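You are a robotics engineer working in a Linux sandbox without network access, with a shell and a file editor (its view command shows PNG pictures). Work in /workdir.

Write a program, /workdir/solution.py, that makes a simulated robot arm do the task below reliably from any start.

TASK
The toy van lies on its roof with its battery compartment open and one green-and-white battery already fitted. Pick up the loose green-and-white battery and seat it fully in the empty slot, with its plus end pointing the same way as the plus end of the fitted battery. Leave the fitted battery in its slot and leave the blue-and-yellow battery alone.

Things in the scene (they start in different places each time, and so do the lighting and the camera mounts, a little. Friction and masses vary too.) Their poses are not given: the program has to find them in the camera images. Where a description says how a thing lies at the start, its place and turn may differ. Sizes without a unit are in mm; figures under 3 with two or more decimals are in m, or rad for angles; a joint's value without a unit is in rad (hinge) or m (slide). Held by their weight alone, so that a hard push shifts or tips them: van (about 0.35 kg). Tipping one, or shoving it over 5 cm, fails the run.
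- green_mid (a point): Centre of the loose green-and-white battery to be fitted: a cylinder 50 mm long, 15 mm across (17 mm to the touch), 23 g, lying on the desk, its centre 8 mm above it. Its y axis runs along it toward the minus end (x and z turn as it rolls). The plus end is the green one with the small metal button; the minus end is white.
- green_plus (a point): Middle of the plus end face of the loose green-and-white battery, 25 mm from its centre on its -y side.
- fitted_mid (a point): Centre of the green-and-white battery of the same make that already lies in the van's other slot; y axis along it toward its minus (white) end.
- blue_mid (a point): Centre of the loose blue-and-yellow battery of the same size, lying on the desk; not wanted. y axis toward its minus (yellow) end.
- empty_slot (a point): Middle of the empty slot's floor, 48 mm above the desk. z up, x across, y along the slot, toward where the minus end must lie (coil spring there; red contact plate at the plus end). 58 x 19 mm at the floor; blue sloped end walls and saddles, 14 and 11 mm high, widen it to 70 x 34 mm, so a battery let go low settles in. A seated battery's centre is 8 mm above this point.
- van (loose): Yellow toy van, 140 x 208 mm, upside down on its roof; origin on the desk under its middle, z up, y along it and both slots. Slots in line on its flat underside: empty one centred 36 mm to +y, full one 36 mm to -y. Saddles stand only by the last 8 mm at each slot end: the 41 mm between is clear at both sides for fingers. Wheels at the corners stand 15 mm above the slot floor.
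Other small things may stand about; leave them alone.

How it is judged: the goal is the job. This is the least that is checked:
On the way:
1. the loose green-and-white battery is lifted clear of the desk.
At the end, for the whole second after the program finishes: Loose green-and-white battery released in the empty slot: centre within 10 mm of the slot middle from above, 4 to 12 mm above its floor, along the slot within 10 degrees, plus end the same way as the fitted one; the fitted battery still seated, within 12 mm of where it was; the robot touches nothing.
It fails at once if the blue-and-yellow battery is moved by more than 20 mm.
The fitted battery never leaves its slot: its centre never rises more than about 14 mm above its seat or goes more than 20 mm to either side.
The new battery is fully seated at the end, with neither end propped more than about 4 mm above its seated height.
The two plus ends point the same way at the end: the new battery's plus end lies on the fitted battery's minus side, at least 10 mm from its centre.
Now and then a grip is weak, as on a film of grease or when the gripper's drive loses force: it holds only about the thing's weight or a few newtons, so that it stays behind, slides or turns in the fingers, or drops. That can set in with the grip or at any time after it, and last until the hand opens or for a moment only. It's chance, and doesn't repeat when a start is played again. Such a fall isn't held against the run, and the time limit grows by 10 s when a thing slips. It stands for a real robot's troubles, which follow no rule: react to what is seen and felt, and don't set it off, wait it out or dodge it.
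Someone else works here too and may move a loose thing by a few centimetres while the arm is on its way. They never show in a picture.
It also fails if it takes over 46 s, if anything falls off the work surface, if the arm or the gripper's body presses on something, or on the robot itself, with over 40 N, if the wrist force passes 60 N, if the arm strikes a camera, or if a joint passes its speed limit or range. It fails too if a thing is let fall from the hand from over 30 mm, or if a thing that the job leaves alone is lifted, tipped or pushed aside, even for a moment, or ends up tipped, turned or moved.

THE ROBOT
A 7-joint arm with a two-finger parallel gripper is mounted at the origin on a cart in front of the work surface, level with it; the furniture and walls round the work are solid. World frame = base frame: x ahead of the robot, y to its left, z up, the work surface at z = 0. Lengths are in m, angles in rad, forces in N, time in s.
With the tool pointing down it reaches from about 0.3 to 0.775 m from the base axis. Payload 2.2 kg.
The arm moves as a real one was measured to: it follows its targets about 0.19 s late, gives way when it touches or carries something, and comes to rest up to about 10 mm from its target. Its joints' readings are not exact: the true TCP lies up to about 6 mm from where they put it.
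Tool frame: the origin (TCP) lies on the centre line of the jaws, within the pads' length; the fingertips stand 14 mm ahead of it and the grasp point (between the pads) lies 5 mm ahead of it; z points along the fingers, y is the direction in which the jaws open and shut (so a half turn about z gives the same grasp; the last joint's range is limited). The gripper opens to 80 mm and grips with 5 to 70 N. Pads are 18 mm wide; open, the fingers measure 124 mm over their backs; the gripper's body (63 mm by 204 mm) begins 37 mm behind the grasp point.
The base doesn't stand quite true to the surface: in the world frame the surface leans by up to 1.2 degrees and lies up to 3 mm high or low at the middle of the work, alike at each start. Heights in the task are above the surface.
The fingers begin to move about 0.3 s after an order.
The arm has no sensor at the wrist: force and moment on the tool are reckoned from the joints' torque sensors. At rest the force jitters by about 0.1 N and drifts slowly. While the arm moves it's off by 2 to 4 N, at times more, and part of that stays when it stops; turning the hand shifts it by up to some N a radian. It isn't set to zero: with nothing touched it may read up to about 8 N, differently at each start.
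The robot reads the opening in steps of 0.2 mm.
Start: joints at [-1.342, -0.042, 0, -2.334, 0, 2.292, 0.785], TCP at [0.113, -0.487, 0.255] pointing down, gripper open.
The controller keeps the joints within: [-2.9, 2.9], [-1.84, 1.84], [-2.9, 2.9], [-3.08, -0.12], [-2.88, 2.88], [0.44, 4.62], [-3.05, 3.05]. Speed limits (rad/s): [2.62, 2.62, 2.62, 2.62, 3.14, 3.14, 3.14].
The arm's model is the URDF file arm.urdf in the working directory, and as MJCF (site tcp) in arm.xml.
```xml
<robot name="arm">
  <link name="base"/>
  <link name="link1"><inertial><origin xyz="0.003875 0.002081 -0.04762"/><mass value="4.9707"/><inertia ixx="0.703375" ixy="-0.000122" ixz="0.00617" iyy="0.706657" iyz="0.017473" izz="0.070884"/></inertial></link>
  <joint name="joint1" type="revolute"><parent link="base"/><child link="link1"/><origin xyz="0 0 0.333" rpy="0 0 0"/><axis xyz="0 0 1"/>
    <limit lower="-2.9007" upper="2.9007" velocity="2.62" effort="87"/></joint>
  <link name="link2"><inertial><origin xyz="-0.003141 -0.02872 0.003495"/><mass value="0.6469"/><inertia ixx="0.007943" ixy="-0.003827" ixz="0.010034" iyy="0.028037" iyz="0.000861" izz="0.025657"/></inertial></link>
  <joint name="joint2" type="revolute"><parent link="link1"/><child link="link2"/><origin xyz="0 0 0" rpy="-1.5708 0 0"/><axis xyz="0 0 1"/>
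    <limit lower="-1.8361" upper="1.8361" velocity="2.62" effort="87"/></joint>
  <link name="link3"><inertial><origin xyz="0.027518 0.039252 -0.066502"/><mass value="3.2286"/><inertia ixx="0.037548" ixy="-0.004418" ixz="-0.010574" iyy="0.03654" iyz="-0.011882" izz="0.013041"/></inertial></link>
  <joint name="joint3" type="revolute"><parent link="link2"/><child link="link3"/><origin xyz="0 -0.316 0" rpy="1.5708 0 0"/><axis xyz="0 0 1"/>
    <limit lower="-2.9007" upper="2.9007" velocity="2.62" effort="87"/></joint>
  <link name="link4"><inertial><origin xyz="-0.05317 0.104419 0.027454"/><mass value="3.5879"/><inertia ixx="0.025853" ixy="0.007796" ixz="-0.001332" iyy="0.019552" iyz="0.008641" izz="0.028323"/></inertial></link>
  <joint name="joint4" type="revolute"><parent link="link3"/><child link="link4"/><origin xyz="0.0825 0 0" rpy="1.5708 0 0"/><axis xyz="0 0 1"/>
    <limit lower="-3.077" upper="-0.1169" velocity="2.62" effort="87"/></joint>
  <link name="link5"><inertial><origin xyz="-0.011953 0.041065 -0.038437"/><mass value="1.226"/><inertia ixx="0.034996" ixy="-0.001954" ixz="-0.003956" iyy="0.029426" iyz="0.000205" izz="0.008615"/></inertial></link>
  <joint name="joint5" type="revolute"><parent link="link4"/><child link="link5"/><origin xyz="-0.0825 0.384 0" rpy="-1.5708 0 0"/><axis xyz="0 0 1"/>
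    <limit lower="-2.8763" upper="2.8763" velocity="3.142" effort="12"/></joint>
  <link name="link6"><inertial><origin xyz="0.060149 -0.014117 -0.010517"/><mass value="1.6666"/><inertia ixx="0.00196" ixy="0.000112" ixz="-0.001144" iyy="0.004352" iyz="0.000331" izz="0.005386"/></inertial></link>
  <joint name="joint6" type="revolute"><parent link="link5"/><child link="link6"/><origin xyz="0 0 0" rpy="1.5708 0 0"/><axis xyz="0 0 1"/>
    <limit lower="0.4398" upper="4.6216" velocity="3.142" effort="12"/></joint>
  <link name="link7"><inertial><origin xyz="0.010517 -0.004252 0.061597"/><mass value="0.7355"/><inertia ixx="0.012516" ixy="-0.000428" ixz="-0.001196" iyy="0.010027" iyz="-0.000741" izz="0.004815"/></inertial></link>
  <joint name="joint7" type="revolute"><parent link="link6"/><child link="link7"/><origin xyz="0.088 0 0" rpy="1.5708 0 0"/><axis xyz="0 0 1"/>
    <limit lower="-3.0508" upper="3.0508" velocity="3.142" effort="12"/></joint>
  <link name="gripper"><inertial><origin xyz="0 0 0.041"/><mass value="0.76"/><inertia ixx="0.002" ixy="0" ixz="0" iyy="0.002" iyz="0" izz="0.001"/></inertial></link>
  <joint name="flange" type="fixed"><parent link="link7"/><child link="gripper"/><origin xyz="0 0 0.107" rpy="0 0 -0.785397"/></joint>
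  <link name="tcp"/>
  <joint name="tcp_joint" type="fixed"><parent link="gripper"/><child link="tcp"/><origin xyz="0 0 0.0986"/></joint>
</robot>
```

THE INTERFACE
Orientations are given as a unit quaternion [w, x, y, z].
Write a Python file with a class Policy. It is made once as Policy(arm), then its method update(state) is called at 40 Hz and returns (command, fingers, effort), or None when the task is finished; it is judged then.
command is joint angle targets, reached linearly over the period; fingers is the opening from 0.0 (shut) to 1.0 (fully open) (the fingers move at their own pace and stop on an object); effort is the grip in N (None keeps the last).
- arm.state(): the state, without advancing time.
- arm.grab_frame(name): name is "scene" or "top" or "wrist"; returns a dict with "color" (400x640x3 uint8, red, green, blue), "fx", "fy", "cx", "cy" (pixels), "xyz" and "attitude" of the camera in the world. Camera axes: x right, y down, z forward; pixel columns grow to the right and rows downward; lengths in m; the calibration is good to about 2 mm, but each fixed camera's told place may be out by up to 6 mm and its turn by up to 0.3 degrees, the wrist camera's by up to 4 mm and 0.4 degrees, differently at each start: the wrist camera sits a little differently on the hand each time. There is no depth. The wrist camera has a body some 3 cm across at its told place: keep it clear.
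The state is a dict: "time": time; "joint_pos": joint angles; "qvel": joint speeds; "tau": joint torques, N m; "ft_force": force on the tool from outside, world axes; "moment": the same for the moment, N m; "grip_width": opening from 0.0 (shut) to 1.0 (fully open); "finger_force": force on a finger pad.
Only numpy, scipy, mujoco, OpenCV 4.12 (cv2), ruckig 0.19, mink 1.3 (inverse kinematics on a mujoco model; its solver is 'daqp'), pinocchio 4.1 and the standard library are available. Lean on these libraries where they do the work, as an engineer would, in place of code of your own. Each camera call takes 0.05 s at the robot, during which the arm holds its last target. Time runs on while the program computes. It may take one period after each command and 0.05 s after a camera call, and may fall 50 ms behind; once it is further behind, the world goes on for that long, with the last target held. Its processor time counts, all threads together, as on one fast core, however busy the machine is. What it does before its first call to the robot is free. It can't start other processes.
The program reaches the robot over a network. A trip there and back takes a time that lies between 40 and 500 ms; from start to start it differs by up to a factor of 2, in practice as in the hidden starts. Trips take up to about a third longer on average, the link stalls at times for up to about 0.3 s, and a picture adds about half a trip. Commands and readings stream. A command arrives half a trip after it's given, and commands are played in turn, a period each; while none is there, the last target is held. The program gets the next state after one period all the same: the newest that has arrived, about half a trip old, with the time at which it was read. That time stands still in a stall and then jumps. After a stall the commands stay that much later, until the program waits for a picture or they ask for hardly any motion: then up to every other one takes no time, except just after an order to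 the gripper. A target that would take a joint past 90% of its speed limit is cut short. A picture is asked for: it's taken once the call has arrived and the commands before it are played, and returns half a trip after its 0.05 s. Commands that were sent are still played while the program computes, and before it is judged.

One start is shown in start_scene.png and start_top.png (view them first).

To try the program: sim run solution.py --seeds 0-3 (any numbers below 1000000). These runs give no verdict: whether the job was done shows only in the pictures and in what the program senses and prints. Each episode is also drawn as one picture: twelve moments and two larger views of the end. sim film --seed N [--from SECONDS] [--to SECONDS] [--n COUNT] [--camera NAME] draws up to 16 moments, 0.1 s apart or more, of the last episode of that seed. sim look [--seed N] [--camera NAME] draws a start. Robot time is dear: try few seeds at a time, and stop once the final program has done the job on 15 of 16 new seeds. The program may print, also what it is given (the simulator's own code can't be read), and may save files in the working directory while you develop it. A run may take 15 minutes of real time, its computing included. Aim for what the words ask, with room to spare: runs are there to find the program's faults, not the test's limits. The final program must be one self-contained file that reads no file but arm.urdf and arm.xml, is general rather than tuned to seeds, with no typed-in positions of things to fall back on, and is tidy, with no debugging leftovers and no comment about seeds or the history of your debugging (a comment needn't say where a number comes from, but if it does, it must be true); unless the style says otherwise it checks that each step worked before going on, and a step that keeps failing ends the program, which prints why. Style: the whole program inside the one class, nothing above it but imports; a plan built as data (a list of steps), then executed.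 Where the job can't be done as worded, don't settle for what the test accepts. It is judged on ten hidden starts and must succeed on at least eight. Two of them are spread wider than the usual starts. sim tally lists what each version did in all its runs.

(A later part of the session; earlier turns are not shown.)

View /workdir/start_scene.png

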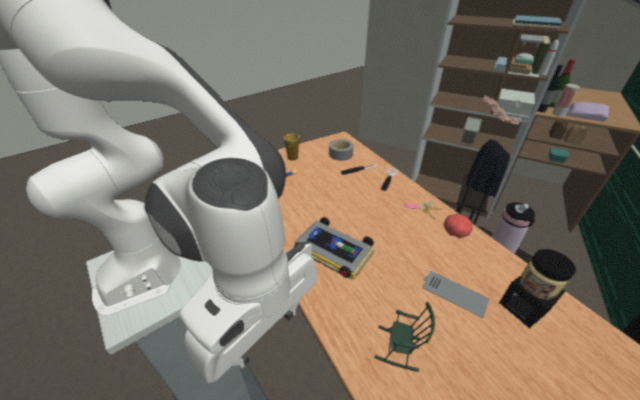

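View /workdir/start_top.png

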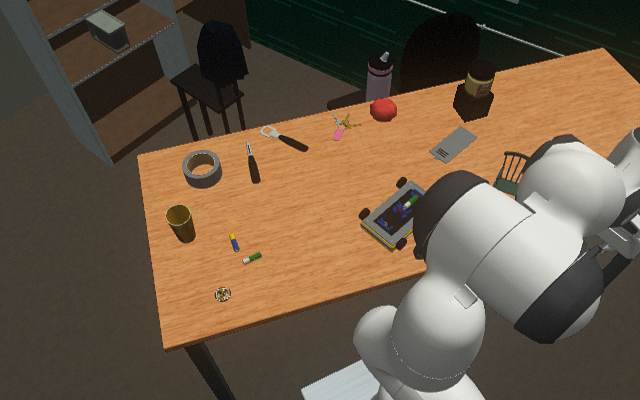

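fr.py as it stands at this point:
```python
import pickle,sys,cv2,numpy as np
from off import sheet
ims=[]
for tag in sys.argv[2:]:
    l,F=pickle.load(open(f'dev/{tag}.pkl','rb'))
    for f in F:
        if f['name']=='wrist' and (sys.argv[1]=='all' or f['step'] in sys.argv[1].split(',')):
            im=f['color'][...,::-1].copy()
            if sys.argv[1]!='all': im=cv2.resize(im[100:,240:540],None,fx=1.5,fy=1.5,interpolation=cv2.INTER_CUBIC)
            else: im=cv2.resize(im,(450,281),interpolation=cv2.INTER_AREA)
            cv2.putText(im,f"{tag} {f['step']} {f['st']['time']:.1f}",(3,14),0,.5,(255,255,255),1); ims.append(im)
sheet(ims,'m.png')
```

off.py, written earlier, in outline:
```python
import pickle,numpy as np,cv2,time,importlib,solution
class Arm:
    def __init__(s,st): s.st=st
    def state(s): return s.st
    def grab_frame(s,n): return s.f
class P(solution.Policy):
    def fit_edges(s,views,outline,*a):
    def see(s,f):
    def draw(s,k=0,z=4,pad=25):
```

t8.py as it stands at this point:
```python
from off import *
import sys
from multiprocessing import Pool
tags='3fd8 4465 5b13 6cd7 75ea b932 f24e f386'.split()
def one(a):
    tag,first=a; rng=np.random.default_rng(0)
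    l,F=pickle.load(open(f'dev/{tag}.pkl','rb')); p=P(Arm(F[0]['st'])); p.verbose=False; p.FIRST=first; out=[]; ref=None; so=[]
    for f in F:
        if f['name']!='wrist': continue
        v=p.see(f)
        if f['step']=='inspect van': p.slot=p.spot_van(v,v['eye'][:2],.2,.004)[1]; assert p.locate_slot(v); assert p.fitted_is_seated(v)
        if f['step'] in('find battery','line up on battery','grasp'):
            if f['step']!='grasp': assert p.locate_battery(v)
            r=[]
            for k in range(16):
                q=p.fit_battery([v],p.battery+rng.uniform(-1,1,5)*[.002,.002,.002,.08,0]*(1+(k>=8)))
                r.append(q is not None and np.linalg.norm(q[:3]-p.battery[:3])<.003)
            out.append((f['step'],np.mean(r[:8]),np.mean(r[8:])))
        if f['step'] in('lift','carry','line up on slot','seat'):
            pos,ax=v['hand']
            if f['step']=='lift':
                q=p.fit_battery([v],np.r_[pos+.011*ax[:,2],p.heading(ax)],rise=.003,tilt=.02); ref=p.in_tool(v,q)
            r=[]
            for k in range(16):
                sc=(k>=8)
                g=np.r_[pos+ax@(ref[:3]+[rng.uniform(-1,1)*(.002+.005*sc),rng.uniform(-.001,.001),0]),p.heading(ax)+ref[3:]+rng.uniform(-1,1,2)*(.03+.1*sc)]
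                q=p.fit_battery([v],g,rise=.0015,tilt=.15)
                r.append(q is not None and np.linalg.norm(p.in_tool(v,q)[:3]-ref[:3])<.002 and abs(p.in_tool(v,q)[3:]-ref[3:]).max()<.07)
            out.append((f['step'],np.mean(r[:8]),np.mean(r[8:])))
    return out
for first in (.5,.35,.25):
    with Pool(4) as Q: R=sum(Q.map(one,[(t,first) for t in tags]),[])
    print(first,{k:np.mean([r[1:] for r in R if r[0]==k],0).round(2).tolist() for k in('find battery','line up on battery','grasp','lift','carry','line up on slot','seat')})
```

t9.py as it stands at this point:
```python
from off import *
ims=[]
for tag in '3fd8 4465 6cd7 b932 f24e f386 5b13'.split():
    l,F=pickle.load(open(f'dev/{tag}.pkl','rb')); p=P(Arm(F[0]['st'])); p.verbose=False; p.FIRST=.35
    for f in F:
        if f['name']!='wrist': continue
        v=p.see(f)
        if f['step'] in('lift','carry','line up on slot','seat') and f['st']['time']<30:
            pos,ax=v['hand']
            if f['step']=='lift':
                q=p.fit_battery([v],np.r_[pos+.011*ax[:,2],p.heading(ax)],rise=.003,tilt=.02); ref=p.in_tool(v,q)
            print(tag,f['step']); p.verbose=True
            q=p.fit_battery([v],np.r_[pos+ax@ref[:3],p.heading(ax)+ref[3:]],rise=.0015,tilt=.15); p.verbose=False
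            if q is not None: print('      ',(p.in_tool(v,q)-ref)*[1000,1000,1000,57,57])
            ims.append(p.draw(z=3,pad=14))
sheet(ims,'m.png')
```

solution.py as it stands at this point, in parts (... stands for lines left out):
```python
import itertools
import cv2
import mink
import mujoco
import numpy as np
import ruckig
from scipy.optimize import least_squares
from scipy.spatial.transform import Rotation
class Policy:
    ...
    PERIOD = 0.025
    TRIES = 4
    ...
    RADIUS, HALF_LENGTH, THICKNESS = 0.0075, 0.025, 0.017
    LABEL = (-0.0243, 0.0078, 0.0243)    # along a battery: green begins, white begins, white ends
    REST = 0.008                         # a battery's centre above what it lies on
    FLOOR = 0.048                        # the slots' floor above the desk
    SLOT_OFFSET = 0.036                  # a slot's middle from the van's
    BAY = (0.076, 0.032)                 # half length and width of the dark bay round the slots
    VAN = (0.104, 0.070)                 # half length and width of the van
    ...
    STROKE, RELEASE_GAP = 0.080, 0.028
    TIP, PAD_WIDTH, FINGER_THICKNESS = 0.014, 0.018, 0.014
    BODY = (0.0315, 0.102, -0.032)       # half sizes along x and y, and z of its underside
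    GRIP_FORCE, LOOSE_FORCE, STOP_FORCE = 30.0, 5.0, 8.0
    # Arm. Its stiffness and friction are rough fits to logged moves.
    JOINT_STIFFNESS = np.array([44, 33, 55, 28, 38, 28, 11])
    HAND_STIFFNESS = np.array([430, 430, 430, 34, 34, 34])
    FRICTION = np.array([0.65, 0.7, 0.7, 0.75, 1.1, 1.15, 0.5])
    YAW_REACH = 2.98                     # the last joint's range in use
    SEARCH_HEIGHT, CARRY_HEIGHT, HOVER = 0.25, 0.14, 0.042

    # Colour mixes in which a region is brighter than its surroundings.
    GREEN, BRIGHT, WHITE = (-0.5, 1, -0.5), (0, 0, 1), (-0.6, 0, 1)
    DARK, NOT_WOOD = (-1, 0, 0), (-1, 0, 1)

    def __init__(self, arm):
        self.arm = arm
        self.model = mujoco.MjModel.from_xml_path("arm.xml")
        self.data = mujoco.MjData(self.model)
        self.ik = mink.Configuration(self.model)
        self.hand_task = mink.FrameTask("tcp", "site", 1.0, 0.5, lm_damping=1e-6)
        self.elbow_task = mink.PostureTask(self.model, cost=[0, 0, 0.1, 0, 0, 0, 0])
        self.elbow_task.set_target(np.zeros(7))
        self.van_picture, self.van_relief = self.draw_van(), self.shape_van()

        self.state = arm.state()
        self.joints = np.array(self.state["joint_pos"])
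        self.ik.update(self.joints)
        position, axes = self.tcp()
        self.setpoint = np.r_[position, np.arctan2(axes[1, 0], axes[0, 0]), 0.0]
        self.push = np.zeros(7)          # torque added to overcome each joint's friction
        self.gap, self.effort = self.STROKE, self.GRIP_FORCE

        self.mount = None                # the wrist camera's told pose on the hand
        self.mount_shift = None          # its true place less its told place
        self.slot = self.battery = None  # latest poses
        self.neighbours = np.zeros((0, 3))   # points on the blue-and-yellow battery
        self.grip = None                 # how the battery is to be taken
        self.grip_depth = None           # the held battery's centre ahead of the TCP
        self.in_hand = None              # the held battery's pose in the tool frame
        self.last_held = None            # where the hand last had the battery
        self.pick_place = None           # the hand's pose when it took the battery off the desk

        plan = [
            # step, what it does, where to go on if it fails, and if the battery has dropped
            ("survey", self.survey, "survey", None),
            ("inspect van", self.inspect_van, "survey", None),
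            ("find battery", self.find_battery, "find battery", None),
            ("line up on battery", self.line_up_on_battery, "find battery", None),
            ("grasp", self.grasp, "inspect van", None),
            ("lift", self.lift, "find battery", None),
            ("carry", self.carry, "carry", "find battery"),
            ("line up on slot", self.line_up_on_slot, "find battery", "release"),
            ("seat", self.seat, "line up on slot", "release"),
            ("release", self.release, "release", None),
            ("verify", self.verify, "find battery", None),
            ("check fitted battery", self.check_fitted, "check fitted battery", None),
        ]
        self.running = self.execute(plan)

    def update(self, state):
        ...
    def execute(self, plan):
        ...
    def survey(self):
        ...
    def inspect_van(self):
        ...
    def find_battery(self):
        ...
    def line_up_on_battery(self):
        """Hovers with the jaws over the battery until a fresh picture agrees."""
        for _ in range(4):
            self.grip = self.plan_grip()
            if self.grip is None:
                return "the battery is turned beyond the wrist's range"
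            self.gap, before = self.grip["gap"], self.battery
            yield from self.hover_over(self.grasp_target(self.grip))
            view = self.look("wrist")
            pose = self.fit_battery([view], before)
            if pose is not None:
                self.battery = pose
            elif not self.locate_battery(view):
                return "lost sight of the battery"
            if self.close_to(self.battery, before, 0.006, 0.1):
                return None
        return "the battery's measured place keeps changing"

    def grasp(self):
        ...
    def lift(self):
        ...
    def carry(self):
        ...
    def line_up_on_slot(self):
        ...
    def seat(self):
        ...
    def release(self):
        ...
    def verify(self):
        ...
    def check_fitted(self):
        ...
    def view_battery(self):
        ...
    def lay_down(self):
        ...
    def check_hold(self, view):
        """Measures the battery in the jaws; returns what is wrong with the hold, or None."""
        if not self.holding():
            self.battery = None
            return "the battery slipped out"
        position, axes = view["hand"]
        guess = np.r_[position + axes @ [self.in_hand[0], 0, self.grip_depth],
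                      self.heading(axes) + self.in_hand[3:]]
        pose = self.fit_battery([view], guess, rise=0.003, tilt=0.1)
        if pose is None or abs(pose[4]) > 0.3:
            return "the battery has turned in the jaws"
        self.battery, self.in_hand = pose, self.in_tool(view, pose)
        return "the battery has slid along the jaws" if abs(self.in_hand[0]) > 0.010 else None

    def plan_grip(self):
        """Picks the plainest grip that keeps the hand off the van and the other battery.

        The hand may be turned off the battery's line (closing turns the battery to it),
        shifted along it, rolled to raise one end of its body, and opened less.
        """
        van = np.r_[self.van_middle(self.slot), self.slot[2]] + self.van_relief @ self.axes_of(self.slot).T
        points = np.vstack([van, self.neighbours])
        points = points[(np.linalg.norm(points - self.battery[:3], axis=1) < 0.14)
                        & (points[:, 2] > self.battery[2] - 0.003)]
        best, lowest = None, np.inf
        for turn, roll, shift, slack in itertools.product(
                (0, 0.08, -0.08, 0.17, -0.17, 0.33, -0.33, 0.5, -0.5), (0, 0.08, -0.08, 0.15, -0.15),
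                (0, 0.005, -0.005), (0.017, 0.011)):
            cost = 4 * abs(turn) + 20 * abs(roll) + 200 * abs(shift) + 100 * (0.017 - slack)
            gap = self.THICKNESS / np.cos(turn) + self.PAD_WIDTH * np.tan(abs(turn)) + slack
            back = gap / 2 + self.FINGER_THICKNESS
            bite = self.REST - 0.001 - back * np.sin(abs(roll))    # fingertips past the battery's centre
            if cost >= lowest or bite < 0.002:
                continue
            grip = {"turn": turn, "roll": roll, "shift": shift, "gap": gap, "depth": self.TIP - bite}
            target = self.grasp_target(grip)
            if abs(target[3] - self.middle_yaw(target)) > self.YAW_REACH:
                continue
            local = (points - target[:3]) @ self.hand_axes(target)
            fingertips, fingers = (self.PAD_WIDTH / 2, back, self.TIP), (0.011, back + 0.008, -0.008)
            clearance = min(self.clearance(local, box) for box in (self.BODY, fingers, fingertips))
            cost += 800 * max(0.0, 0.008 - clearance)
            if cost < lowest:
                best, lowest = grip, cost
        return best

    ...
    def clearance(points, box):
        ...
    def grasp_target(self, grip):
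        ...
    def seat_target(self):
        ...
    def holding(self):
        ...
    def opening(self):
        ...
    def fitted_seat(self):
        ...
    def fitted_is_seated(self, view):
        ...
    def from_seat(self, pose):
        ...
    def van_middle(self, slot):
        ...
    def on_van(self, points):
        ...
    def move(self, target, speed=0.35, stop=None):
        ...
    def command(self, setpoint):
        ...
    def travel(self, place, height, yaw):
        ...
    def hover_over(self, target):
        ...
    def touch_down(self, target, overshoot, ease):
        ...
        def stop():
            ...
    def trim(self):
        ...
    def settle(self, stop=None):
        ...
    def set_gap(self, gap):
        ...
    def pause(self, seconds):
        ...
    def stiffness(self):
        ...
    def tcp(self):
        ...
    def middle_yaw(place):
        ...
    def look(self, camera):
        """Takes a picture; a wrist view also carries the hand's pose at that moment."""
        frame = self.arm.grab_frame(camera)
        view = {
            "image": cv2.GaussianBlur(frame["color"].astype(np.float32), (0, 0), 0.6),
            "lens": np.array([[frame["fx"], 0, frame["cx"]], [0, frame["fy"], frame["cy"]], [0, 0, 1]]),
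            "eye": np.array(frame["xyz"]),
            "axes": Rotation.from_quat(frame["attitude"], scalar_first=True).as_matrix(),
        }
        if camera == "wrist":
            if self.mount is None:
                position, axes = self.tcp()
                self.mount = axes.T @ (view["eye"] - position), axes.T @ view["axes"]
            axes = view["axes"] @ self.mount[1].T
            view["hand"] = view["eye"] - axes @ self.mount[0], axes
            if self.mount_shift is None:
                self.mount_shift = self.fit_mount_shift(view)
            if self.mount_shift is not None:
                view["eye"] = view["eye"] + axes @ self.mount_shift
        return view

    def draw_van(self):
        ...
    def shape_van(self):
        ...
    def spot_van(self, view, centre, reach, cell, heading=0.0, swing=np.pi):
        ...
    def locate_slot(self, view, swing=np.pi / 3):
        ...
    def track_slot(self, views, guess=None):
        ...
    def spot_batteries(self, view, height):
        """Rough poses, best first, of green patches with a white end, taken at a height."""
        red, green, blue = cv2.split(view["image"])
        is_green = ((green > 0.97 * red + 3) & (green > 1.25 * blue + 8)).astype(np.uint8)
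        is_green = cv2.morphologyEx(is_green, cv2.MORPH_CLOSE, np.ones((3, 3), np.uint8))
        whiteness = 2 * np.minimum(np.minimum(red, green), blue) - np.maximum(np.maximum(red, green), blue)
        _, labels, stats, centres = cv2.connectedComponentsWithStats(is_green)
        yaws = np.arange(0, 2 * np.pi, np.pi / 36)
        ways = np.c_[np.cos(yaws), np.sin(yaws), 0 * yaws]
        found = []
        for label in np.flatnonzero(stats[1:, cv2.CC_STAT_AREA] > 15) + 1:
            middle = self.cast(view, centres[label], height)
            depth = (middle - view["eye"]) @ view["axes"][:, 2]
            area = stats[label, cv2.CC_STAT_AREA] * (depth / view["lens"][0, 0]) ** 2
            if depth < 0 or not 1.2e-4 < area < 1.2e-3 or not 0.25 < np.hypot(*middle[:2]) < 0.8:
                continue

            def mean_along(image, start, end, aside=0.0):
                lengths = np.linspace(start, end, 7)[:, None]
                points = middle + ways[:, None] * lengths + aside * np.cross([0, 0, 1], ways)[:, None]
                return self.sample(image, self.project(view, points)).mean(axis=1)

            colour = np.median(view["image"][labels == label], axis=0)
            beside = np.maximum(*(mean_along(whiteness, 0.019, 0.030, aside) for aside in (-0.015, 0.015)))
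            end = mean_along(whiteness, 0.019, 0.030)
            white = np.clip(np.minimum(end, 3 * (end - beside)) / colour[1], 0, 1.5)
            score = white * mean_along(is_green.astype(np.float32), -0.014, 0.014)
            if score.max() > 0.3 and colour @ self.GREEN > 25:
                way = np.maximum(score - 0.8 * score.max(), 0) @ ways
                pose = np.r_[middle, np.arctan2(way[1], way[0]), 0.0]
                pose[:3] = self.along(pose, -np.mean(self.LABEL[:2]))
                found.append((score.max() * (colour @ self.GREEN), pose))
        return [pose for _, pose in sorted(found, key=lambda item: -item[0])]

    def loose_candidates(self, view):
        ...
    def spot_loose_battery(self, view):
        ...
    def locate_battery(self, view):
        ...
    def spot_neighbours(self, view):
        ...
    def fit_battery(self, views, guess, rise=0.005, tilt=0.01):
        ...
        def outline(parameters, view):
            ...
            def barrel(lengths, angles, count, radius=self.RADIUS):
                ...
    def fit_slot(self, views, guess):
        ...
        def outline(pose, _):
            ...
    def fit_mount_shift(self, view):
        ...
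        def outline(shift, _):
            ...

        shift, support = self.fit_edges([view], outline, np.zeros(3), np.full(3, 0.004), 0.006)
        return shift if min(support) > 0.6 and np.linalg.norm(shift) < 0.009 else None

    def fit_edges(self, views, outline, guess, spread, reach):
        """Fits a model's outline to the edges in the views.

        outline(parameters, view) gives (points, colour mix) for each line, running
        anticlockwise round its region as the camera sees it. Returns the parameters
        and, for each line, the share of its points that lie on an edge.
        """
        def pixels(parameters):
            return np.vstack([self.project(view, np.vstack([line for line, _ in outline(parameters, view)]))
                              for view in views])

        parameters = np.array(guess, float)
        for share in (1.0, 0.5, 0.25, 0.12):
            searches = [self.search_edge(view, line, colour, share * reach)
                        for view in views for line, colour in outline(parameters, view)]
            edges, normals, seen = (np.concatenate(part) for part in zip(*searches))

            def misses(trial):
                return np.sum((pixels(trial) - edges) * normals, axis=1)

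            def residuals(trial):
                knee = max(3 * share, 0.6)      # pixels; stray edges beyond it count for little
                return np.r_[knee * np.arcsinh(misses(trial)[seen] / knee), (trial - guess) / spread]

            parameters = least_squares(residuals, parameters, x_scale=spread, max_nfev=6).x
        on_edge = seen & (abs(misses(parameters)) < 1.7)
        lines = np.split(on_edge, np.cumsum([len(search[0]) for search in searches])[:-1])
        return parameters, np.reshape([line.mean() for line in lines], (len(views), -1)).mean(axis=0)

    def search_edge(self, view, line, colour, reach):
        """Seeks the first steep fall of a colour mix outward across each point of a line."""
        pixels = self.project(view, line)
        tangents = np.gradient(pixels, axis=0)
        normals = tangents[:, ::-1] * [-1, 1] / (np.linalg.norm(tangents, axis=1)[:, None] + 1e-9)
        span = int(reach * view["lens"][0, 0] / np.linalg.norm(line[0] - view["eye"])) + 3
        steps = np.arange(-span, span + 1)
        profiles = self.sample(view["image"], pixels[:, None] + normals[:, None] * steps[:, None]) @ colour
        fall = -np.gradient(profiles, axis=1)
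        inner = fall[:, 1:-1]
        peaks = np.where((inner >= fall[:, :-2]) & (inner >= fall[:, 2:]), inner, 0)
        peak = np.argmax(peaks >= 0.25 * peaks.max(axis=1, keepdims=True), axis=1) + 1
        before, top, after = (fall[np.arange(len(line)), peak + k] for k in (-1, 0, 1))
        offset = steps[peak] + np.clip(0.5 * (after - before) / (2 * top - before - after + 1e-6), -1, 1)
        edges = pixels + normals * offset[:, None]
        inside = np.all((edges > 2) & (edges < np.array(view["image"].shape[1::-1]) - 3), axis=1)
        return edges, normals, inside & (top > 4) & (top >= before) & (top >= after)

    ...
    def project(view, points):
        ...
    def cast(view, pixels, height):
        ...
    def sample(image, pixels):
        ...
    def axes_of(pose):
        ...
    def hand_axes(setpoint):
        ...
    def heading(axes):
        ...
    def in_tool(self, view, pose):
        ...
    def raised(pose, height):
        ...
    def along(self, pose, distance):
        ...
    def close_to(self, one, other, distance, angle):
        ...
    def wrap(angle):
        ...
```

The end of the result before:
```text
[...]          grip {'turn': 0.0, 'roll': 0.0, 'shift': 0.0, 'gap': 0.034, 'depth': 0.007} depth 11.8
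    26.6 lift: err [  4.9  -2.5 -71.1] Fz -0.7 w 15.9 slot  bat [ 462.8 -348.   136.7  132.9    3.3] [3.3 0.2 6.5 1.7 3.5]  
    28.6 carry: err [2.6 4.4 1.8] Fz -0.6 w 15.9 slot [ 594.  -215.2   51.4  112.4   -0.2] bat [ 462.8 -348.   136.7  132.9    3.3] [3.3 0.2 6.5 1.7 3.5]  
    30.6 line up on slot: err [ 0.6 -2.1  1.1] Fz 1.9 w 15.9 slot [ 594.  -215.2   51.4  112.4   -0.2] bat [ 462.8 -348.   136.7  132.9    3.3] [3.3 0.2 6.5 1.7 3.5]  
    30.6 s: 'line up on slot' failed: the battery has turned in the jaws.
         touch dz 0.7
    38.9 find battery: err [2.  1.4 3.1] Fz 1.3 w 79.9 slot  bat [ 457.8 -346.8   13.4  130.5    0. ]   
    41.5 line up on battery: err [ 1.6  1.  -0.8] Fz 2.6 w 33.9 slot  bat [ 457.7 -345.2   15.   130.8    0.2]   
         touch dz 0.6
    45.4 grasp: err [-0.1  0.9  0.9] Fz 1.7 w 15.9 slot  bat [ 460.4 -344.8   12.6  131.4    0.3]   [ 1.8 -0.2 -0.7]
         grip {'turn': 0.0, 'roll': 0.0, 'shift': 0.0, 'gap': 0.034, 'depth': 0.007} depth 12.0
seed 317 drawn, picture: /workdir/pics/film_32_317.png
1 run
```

```bash
cd /workdir; python3 fr.py "line up on battery,grasp,lift,line up on slot" f69b 3a7b
```

View /workdir/m.png

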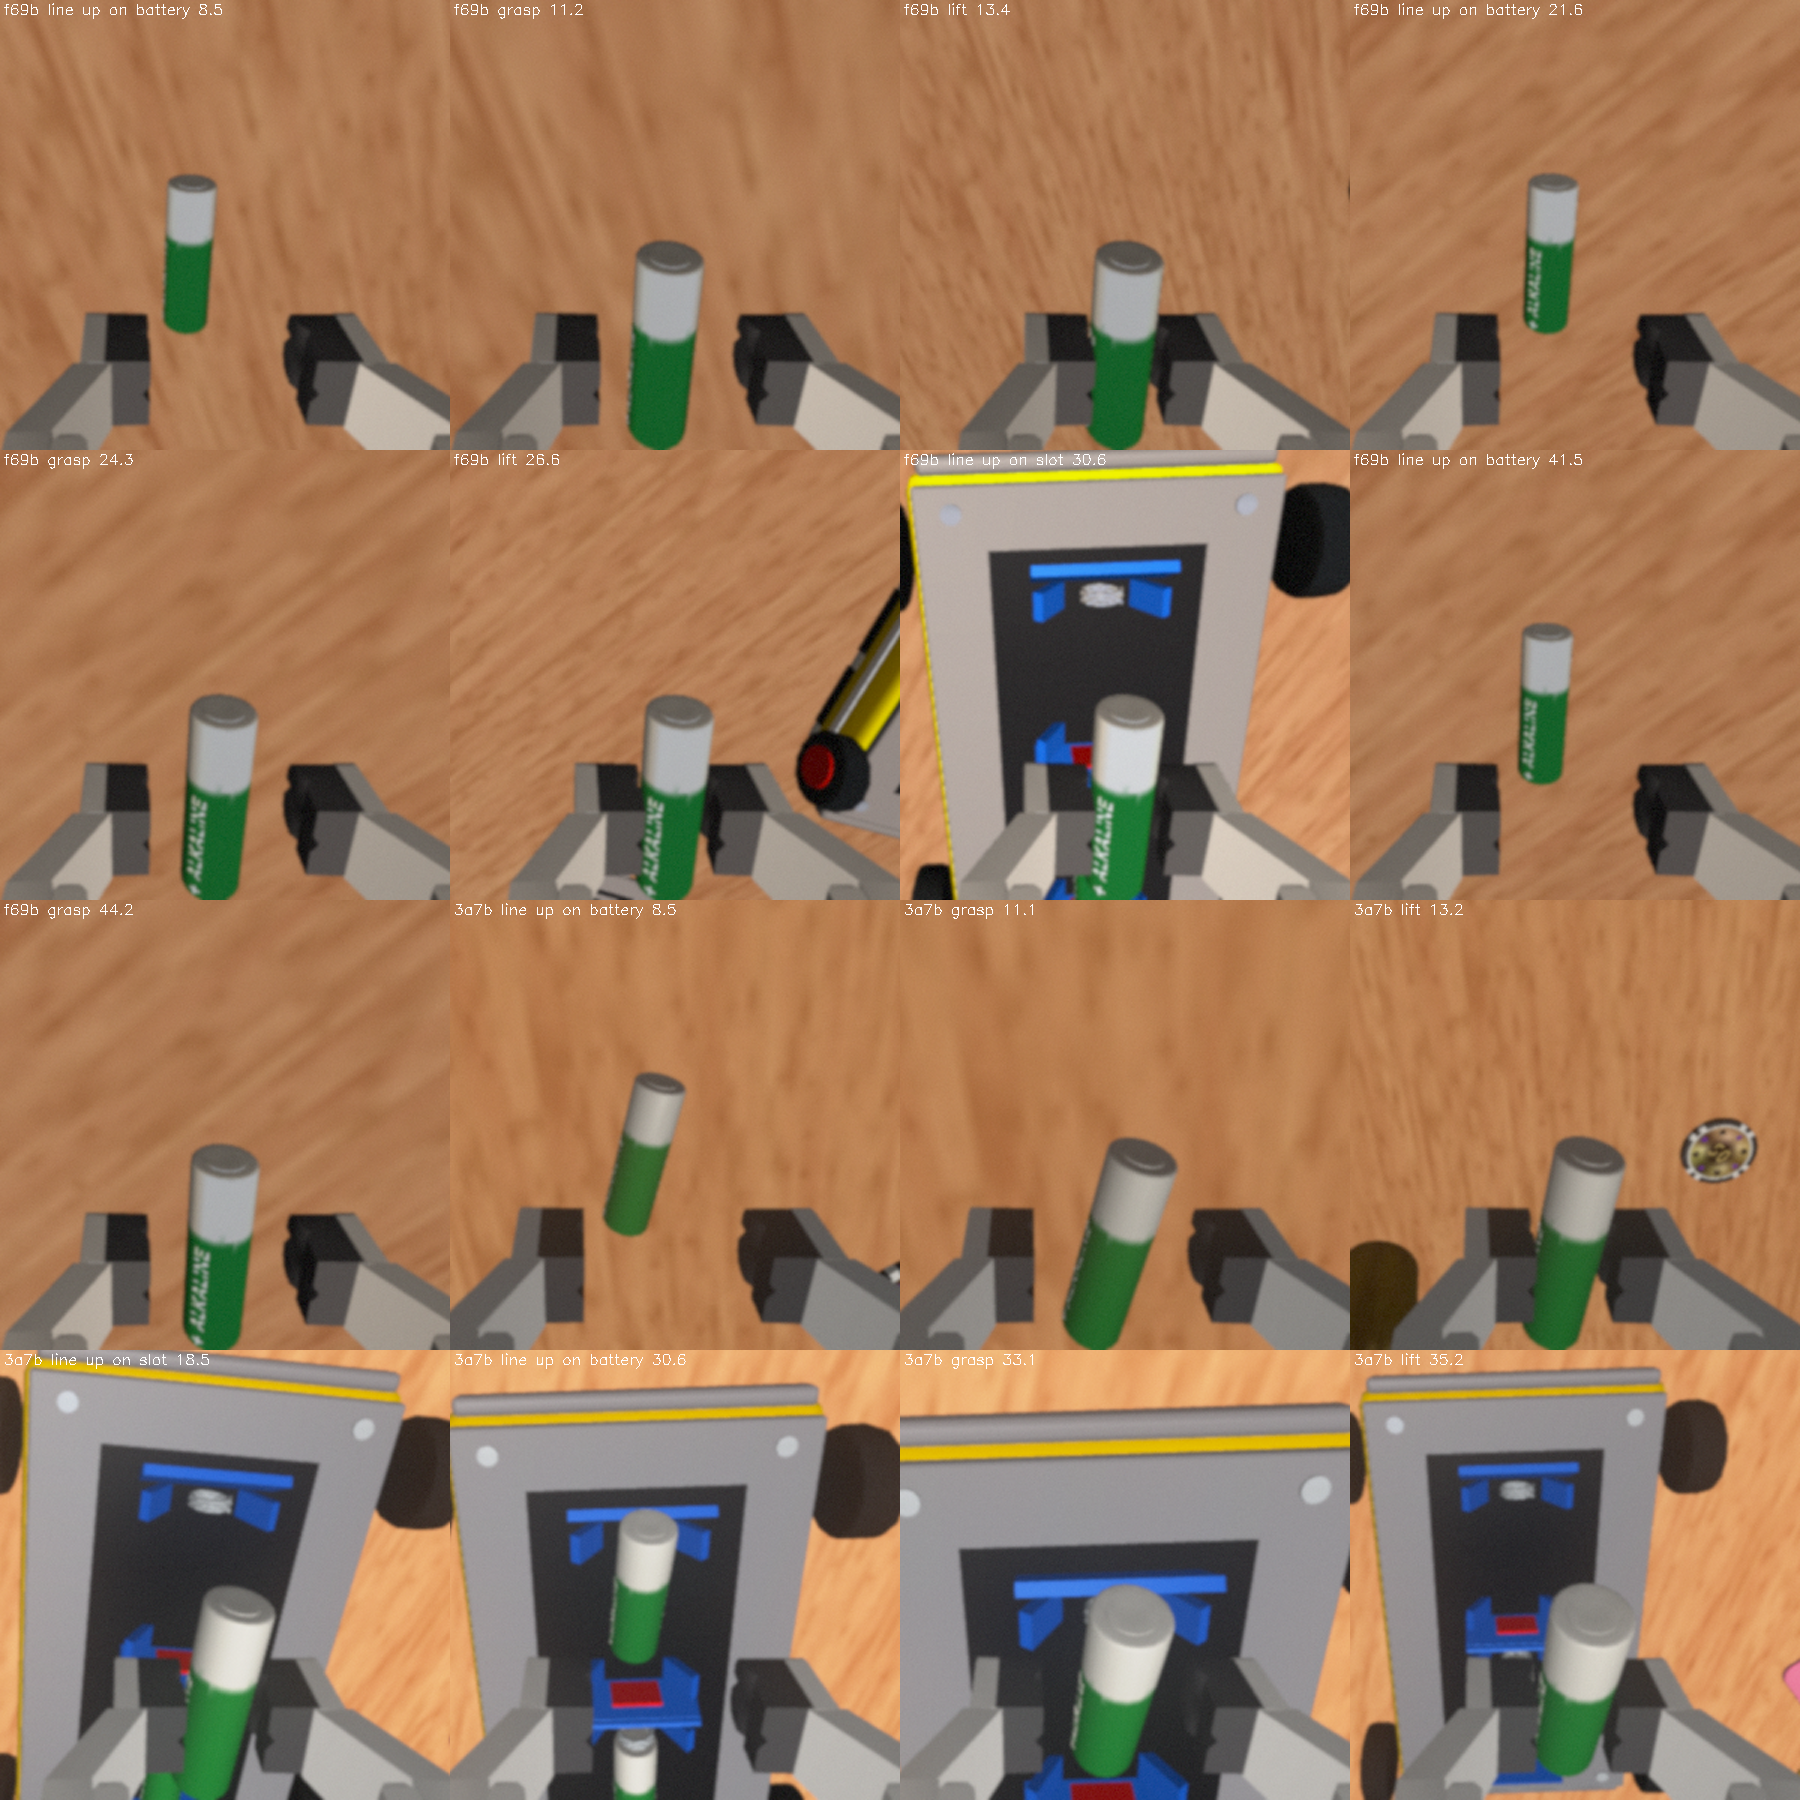

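```bash
cd /workdir; python3 - <<'E'
s=open('solution.py').read()
def rep(a,b):
    global s
    assert s.count(a)==1,(s.count(a),a); s=s.replace(a,b)
i=s.index("    # Colour mixes"); j=s.index("    def __init__")
s=s[:i]+'''    # Mixes of red, green and blue in which a region is brighter than its surroundings.
    MIXES = {"green": (-0.5, 1, -0.5), "white": (-0.6, 0, 1), "bright": (0, 0, 1),
             "dark": (-1, 0, 0), "not wood": (-1, 0, 1)}

'''+s[j:]
s=s.replace("colour @ self.GREEN","greenness").replace("(greenness)","greenness")
rep('''            colour = np.median(view["image"][labels == label], axis=0)
''','''            brightness, greenness = (np.median(image[labels == label]) for image in (green, view["green"]))
''')
rep("/ colour[1], 0, 1.5)","/ brightness, 0, 1.5)")
for a,b in (("GREEN","green"),("WHITE","white"),("BRIGHT","bright"),("DARK","dark"),("NOT_WOOD","not wood")): s=s.replace("self."+a,'"%s"'%b)
rep('''        if camera == "wrist":
''','''        for name, mix in self.MIXES.items():
            view[name] = view["image"] @ np.float32(mix)
        # Closing fills in the white lettering on the green label.
        view["green"] = cv2.morphologyEx(view["green"], cv2.MORPH_CLOSE, np.ones((9, 9), np.uint8))
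        if camera == "wrist":
''')
rep('''profiles = self.sample(view["image"], pixels[:, None] + normals[:, None] * steps[:, None]) @ colour''','''profiles = self.sample(view[colour], pixels[:, None] + normals[:, None] * steps[:, None])''')
rep("(points, colour mix)","(points, name of a colour mix)")
rep("cv2.MORPH_CLOSE, np.ones((3, 3), np.uint8)","cv2.MORPH_CLOSE, np.ones((5, 5), np.uint8)")
rep("(0, 0.005, -0.005), (0.017, 0.011)):","(-0.003, -0.006, 0.003), (0.017, 0.011)):")
rep("200 * abs(shift)","200 * abs(shift + 0.003)")
rep('''shifted along it, rolled to raise one end of its body, and opened less.
''','''shifted along it, rolled to raise one end of its body, and opened less. The plainest
        grip is a little toward the plus end, which keeps that end in the wrist camera's view.
''')
rep("abs(pose[4]) > 0.3","abs(pose[4]) > 0.4")
open('solution.py','w').write(s)
s=open('t8.py').read()
s=s.replace("f24e f386'","f24e f386 f69b 3a7b 7422 9ce0 e3b3 0ff2 87e3 3af7'").replace("(.5,.35,.25)","(0,)").replace("assert p.locate_battery(v)","p.battery=np.r_[v['hand'][0],0,0]; assert p.locate_battery(v),(tag,f['st']['time'])")
s=s.replace("assert p.locate_slot(v);","assert p.locate_slot(v,np.pi);").replace("rise=.003,tilt=.02); ref","rise=.003,tilt=.1); ref").replace("rise=.0015,tilt=.15","rise=.003,tilt=.1").replace("q=p.fit_battery([v],np.r_[pos+.011*ax[:,2],p.heading(ax)]","q=p.fit_battery([v],np.r_[pos+.009*ax[:,2],p.heading(ax)+[0,p.battery[4]]]")
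s=s.replace("    return out","    for o in out:\n        if min(o[1:])<.8: print(tag,o)\n    return out").replace("('lift','carry','line up on slot','seat'):","('lift','line up on slot','seat'):").replace("'lift','carry',","'lift',")
open('t8.py','w').write(s)
E
OMP_NUM_THREADS=1 python3 t8.py; OMP_NUM_THREADS=1 python3 t5.py | grep -v "^... 1 " | cut -c1-200
cat > t9.py <<'E'
from off import *
ims=[]
for tag in 'f69b 3a7b 87e3 7422 9ce0'.split():
    l,F=pickle.load(open(f'dev/{tag}.pkl','rb')); p=P(Arm(F[0]['st'])); p.verbose=False
    for f in F:
        if f['name']!='wrist': continue
        v=p.see(f)
        if f['step'] in('grasp','lift','line up on slot','seat') and f['st']['time']>14:
            pos,ax=v['hand']
            q=p.fit_battery([v],np.r_[pos+ax@[0,0,.009],p.heading(ax)+[0,.25*(tag=='3a7b' and f['st']['time']>30)]],rise=.003,tilt=.1)
            print(tag,f['step'],None if q is None else (p.in_tool(v,q)*[1000,1000,1000,57,57]).round(1))
            ims.append(p.draw(z=2,pad=14))
sheet(ims,'m.png',1300)
E
python3 t9.py
```

View /workdir/m.png

```text
75ea ('lift', np.float64(1.0), np.float64(0.75))
75ea ('seat', np.float64(0.0), np.float64(0.5))
f69b ('lift', np.float64(0.625), np.float64(0.25))
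f69b ('lift', np.float64(1.0), np.float64(0.375))
f69b ('line up on slot', np.float64(0.0), np.float64(0.25))
0ff2 ('lift', np.float64(1.0), np.float64(0.75))
3a7b ('line up on slot', np.float64(0.0), np.float64(0.0))
3a7b ('grasp', np.float64(0.0), np.float64(0.0))
3a7b ('lift', np.float64(0.0), np.float64(0.0))
e3b3 ('line up on slot', np.float64(0.0), np.float64(0.125))
7422 ('lift', np.float64(1.0), np.float64(0.75))
7422 ('line up on slot', np.float64(1.0), np.float64(0.5))
7422 ('seat', np.float64(0.625), np.float64(0.625))
87e3 ('line up on slot', np.float64(0.0), np.float64(0.0))
87e3 ('seat', np.float64(0.0), np.float64(0.0))
4465 ('seat', np.float64(0.5), np.float64(0.75))
b932 ('seat', np.float64(0.875), np.float64(0.625))
9ce0 ('line up on slot', np.float64(0.0), np.float64(0.0))
3af7 ('line up on slot', np.float64(0.0), np.float64(0.0))
3af7 ('seat', np.float64(0.0), np.float64(0.0))
0 {'find battery': [1.0, 1.0], 'line up on battery': [1.0, 0.99], 'grasp': [0.95, 0.95], 'lift': [0.93, 0.83], 'line up on slot': [0.62, 0.61], 'seat': [0.69, 0.72]}
295 2 {'turn': 0.0, 'roll': 0.0, 'shift': -0.003, 'gap': 0.034, 'depth': 0.007} 0.013
265 2 {'turn': 0.0, 'roll': 0.0, 'shift': -0.003, 'gap': 0.034, 'depth': 0.007} 0.027
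no van [] no bat []
[ 0.3536 -0.3577  0.048  -3.1416  0.    ] [0.6501 0.2679 0.048  2.0944 0.    ] [ 0.3974 -0.0686  0.008  -3.1237  0.    ] [0.6915 0.249  0.008  3.0781 0.    ]
[-180. -180.   50.   50.  120.  120.  120.]
[(295, 534.0), (168, 550.0), (244, 569.0), (130, 650.0), (223, 666.0), (224, 679.0), (106, 686.0), (137, 691.0), (103, 691.0), (187, 713.0), (207, 721.0), (291, 726.0), (281, 727.0), (121, 729.0), (16
f69b grasp [ 2.2 -1.1  7.   0.6  1.4]
f69b lift [-0.2  2.2  9.9  0.9  2.1]
f69b line up on slot [ 0.4  1.1  8.1  2.1 -1. ]
f69b grasp [ 3.  -0.9  6.4  1.   2. ]
3a7b line up on slot [ 3.7  0.5  5.9 -3.8  4.1]
3a7b grasp [ 7.2 -1.3  2.6  0.4 16.2]
3a7b lift [ 9.6  0.3  0.4  2.1 17.2]
87e3 line up on slot [ 2.3  0.2 11.6  2.5  2.6]
87e3 seat [ 1.5  0.3 12.3  1.7  1.7]
7422 grasp [  0.4   0.5   9.8 -16.4  -0.1]
7422 lift [1.8 0.4 8.5 1.2 0.9]
7422 line up on slot [ 0.3  1.4 10.  -0.3  0.4]
7422 seat [-0.2  1.5  9.9 -0.9 -0.2]
9ce0 line up on slot None
9ce0 grasp [ 3.5 -1.9 11.3  5.3  2. ]
9ce0 lift [ 3.7 -0.1 11.3  3.2  2.4]
9ce0 line up on slot [ 3.3  0.1 11.4  3.5  2.2]
9ce0 seat [ 3.2  0.1 11.6  3.1  2.2]
```

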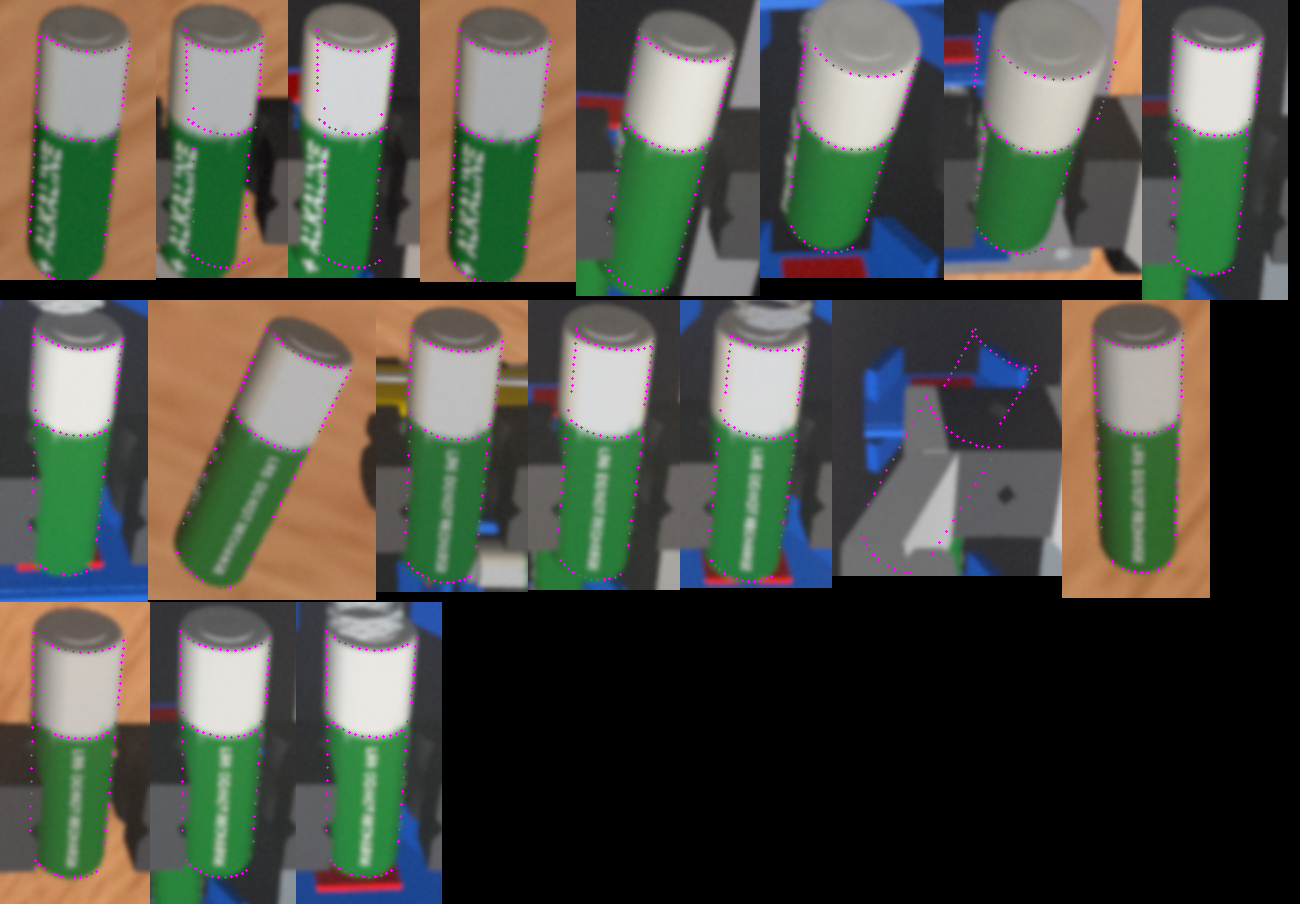

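```bash
cd /workdir; python3 - <<'E'
s=open('solution.py').read()
def rep(a,b):
    global s
    assert s.count(a)==1,(s.count(a),a); s=s.replace(a,b)
rep("0.25 * peaks.max","(0.25 if colour == \"bright\" else self.FIRST) * peaks.max")
rep("rise=0.003, tilt=0.1)\n        if pose is None or abs","rise=0.0018, tilt=0.12)\n        if pose is None or abs")
rep("        self.battery, self.in_hand = pose, self.in_tool(view, pose)\n","        self.battery = pose\n        self.in_hand = self.in_tool(view, pose) * [1, 0, 1, 1, 1]      # the jaws centre it sideways\n")
open('solution.py','w').write(s)
E
cat > t10.py <<'E'
from off import *
import glob
from multiprocessing import Pool
tags='3fd8 4465 5b13 6cd7 75ea b932 f24e f386 f69b 3a7b 7422 e3b3 0ff2 d40b 9ff6 5281 032c baa5 e821 f85f 3307 9419'.split()
def one(a):
    tag,first=a; rng=np.random.default_rng(0)
    l,F=pickle.load(open(f'dev/{tag}.pkl','rb')); p=P(Arm(F[0]['st'])); p.verbose=False; p.FIRST=first; out=[]
    for f in F:
        if f['name']!='wrist': continue
        v=p.see(f); pos,ax=v['hand']; st=f['step']
        if st=='inspect van': p.slot=p.spot_van(v,v['eye'][:2],.2,.004)[1]; assert p.locate_slot(v,np.pi); assert p.fitted_is_seated(v)
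        if st in('find battery','line up on battery'):
            p.battery=np.r_[pos,0,0] if st=='find battery' else p.battery
            q=p.fit_battery([v],p.battery) if st!='find battery' else None
            if q is not None: p.battery=q
            elif not p.locate_battery(v) and pos[2]<.2: print('lost',tag,st,f['st']['time'])
        if st=='grasp':
            q=p.fit_battery([v],p.battery)
            if q is None: print('nograsp',tag); continue
            ref=p.in_tool(v,q); p.grip_depth=ref[2]; p.in_hand=ref*[1,0,1,0,1]
        if st in('lift','line up on slot','seat') and f['st']['grip_width']>.15:
            p.gap=0.0; r=p.check_hold(v)
            if r: print(tag,st,r); continue
            e=(p.in_tool(v,p.battery)-ref*[1,0,1,0,1])*[1000,1000,1000,57,57]; out.append(e)
            if abs(e[0])>2.5 or abs(e[1])>1.7: print('   ',tag,st,e.round(1))
    return out
for first in (.25,.6,1):
    with Pool(4) as Q: R=np.array(sum(Q.map(one,[(t,first) for t in tags]),[]))
    print(first,len(R),R.mean(0).round(2),R.std(0).round(2),abs(R).max(0).round(1))
E
OMP_NUM_THREADS=1 python3 t10.py
```

```text
    f69b lift [0.2 1.9 0.6 1.1 2.5]
    3a7b lift [ 4.7  0.7 -4.2  1.8  2.2]
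    9ff6 line up on slot [ 2.5  0.4 -2.1  2.1  2.2]
    5b13 lift [ 2.6  0.3 -0.7  1.3  1.6]
    5b13 line up on slot [ 2.5  0.2 -0.7  1.3  1.1]
    5b13 seat [ 2.6  0.1 -0.8  1.1  1.2]
0.25 66 [ 0.92  0.63 -0.69  1.29  0.52] [0.97 0.36 0.83 2.22 1.06] [4.7 1.9 4.2 8.2 5.1]
    f69b lift [ 3.1 -0.1 -2.   1.9  3.9]
    3a7b lift [ 4.8  0.6 -4.3  1.8  2.4]
    5b13 lift [ 2.6  0.3 -0.7  1.3  1.6]
    5b13 line up on slot [ 2.5  0.2 -0.7  1.3  1.1]
    5b13 seat [ 2.7  0.1 -0.8  1.1  1.3]
0.6 66 [ 1.06  0.57 -0.81  1.32  0.63] [0.96 0.31 0.81 2.2  1.09] [4.8 1.6 4.3 8.2 5.1]
    3a7b lift [ 4.8  0.6 -4.3  1.8  2.4]
    5b13 lift [ 2.6  0.3 -0.7  1.3  1.6]
    5b13 line up on slot [ 2.5  0.2 -0.7  1.3  1.1]
    5b13 seat [ 2.7  0.  -0.8  1.   1.4]
    9ff6 line up on slot [ 2.5  0.4 -2.   2.1  2.1]
1 66 [ 1.04  0.56 -0.82  1.33  0.55] [0.91 0.28 0.79 2.19 1.02] [4.8 1.3 4.3 8.2 5.2]
```

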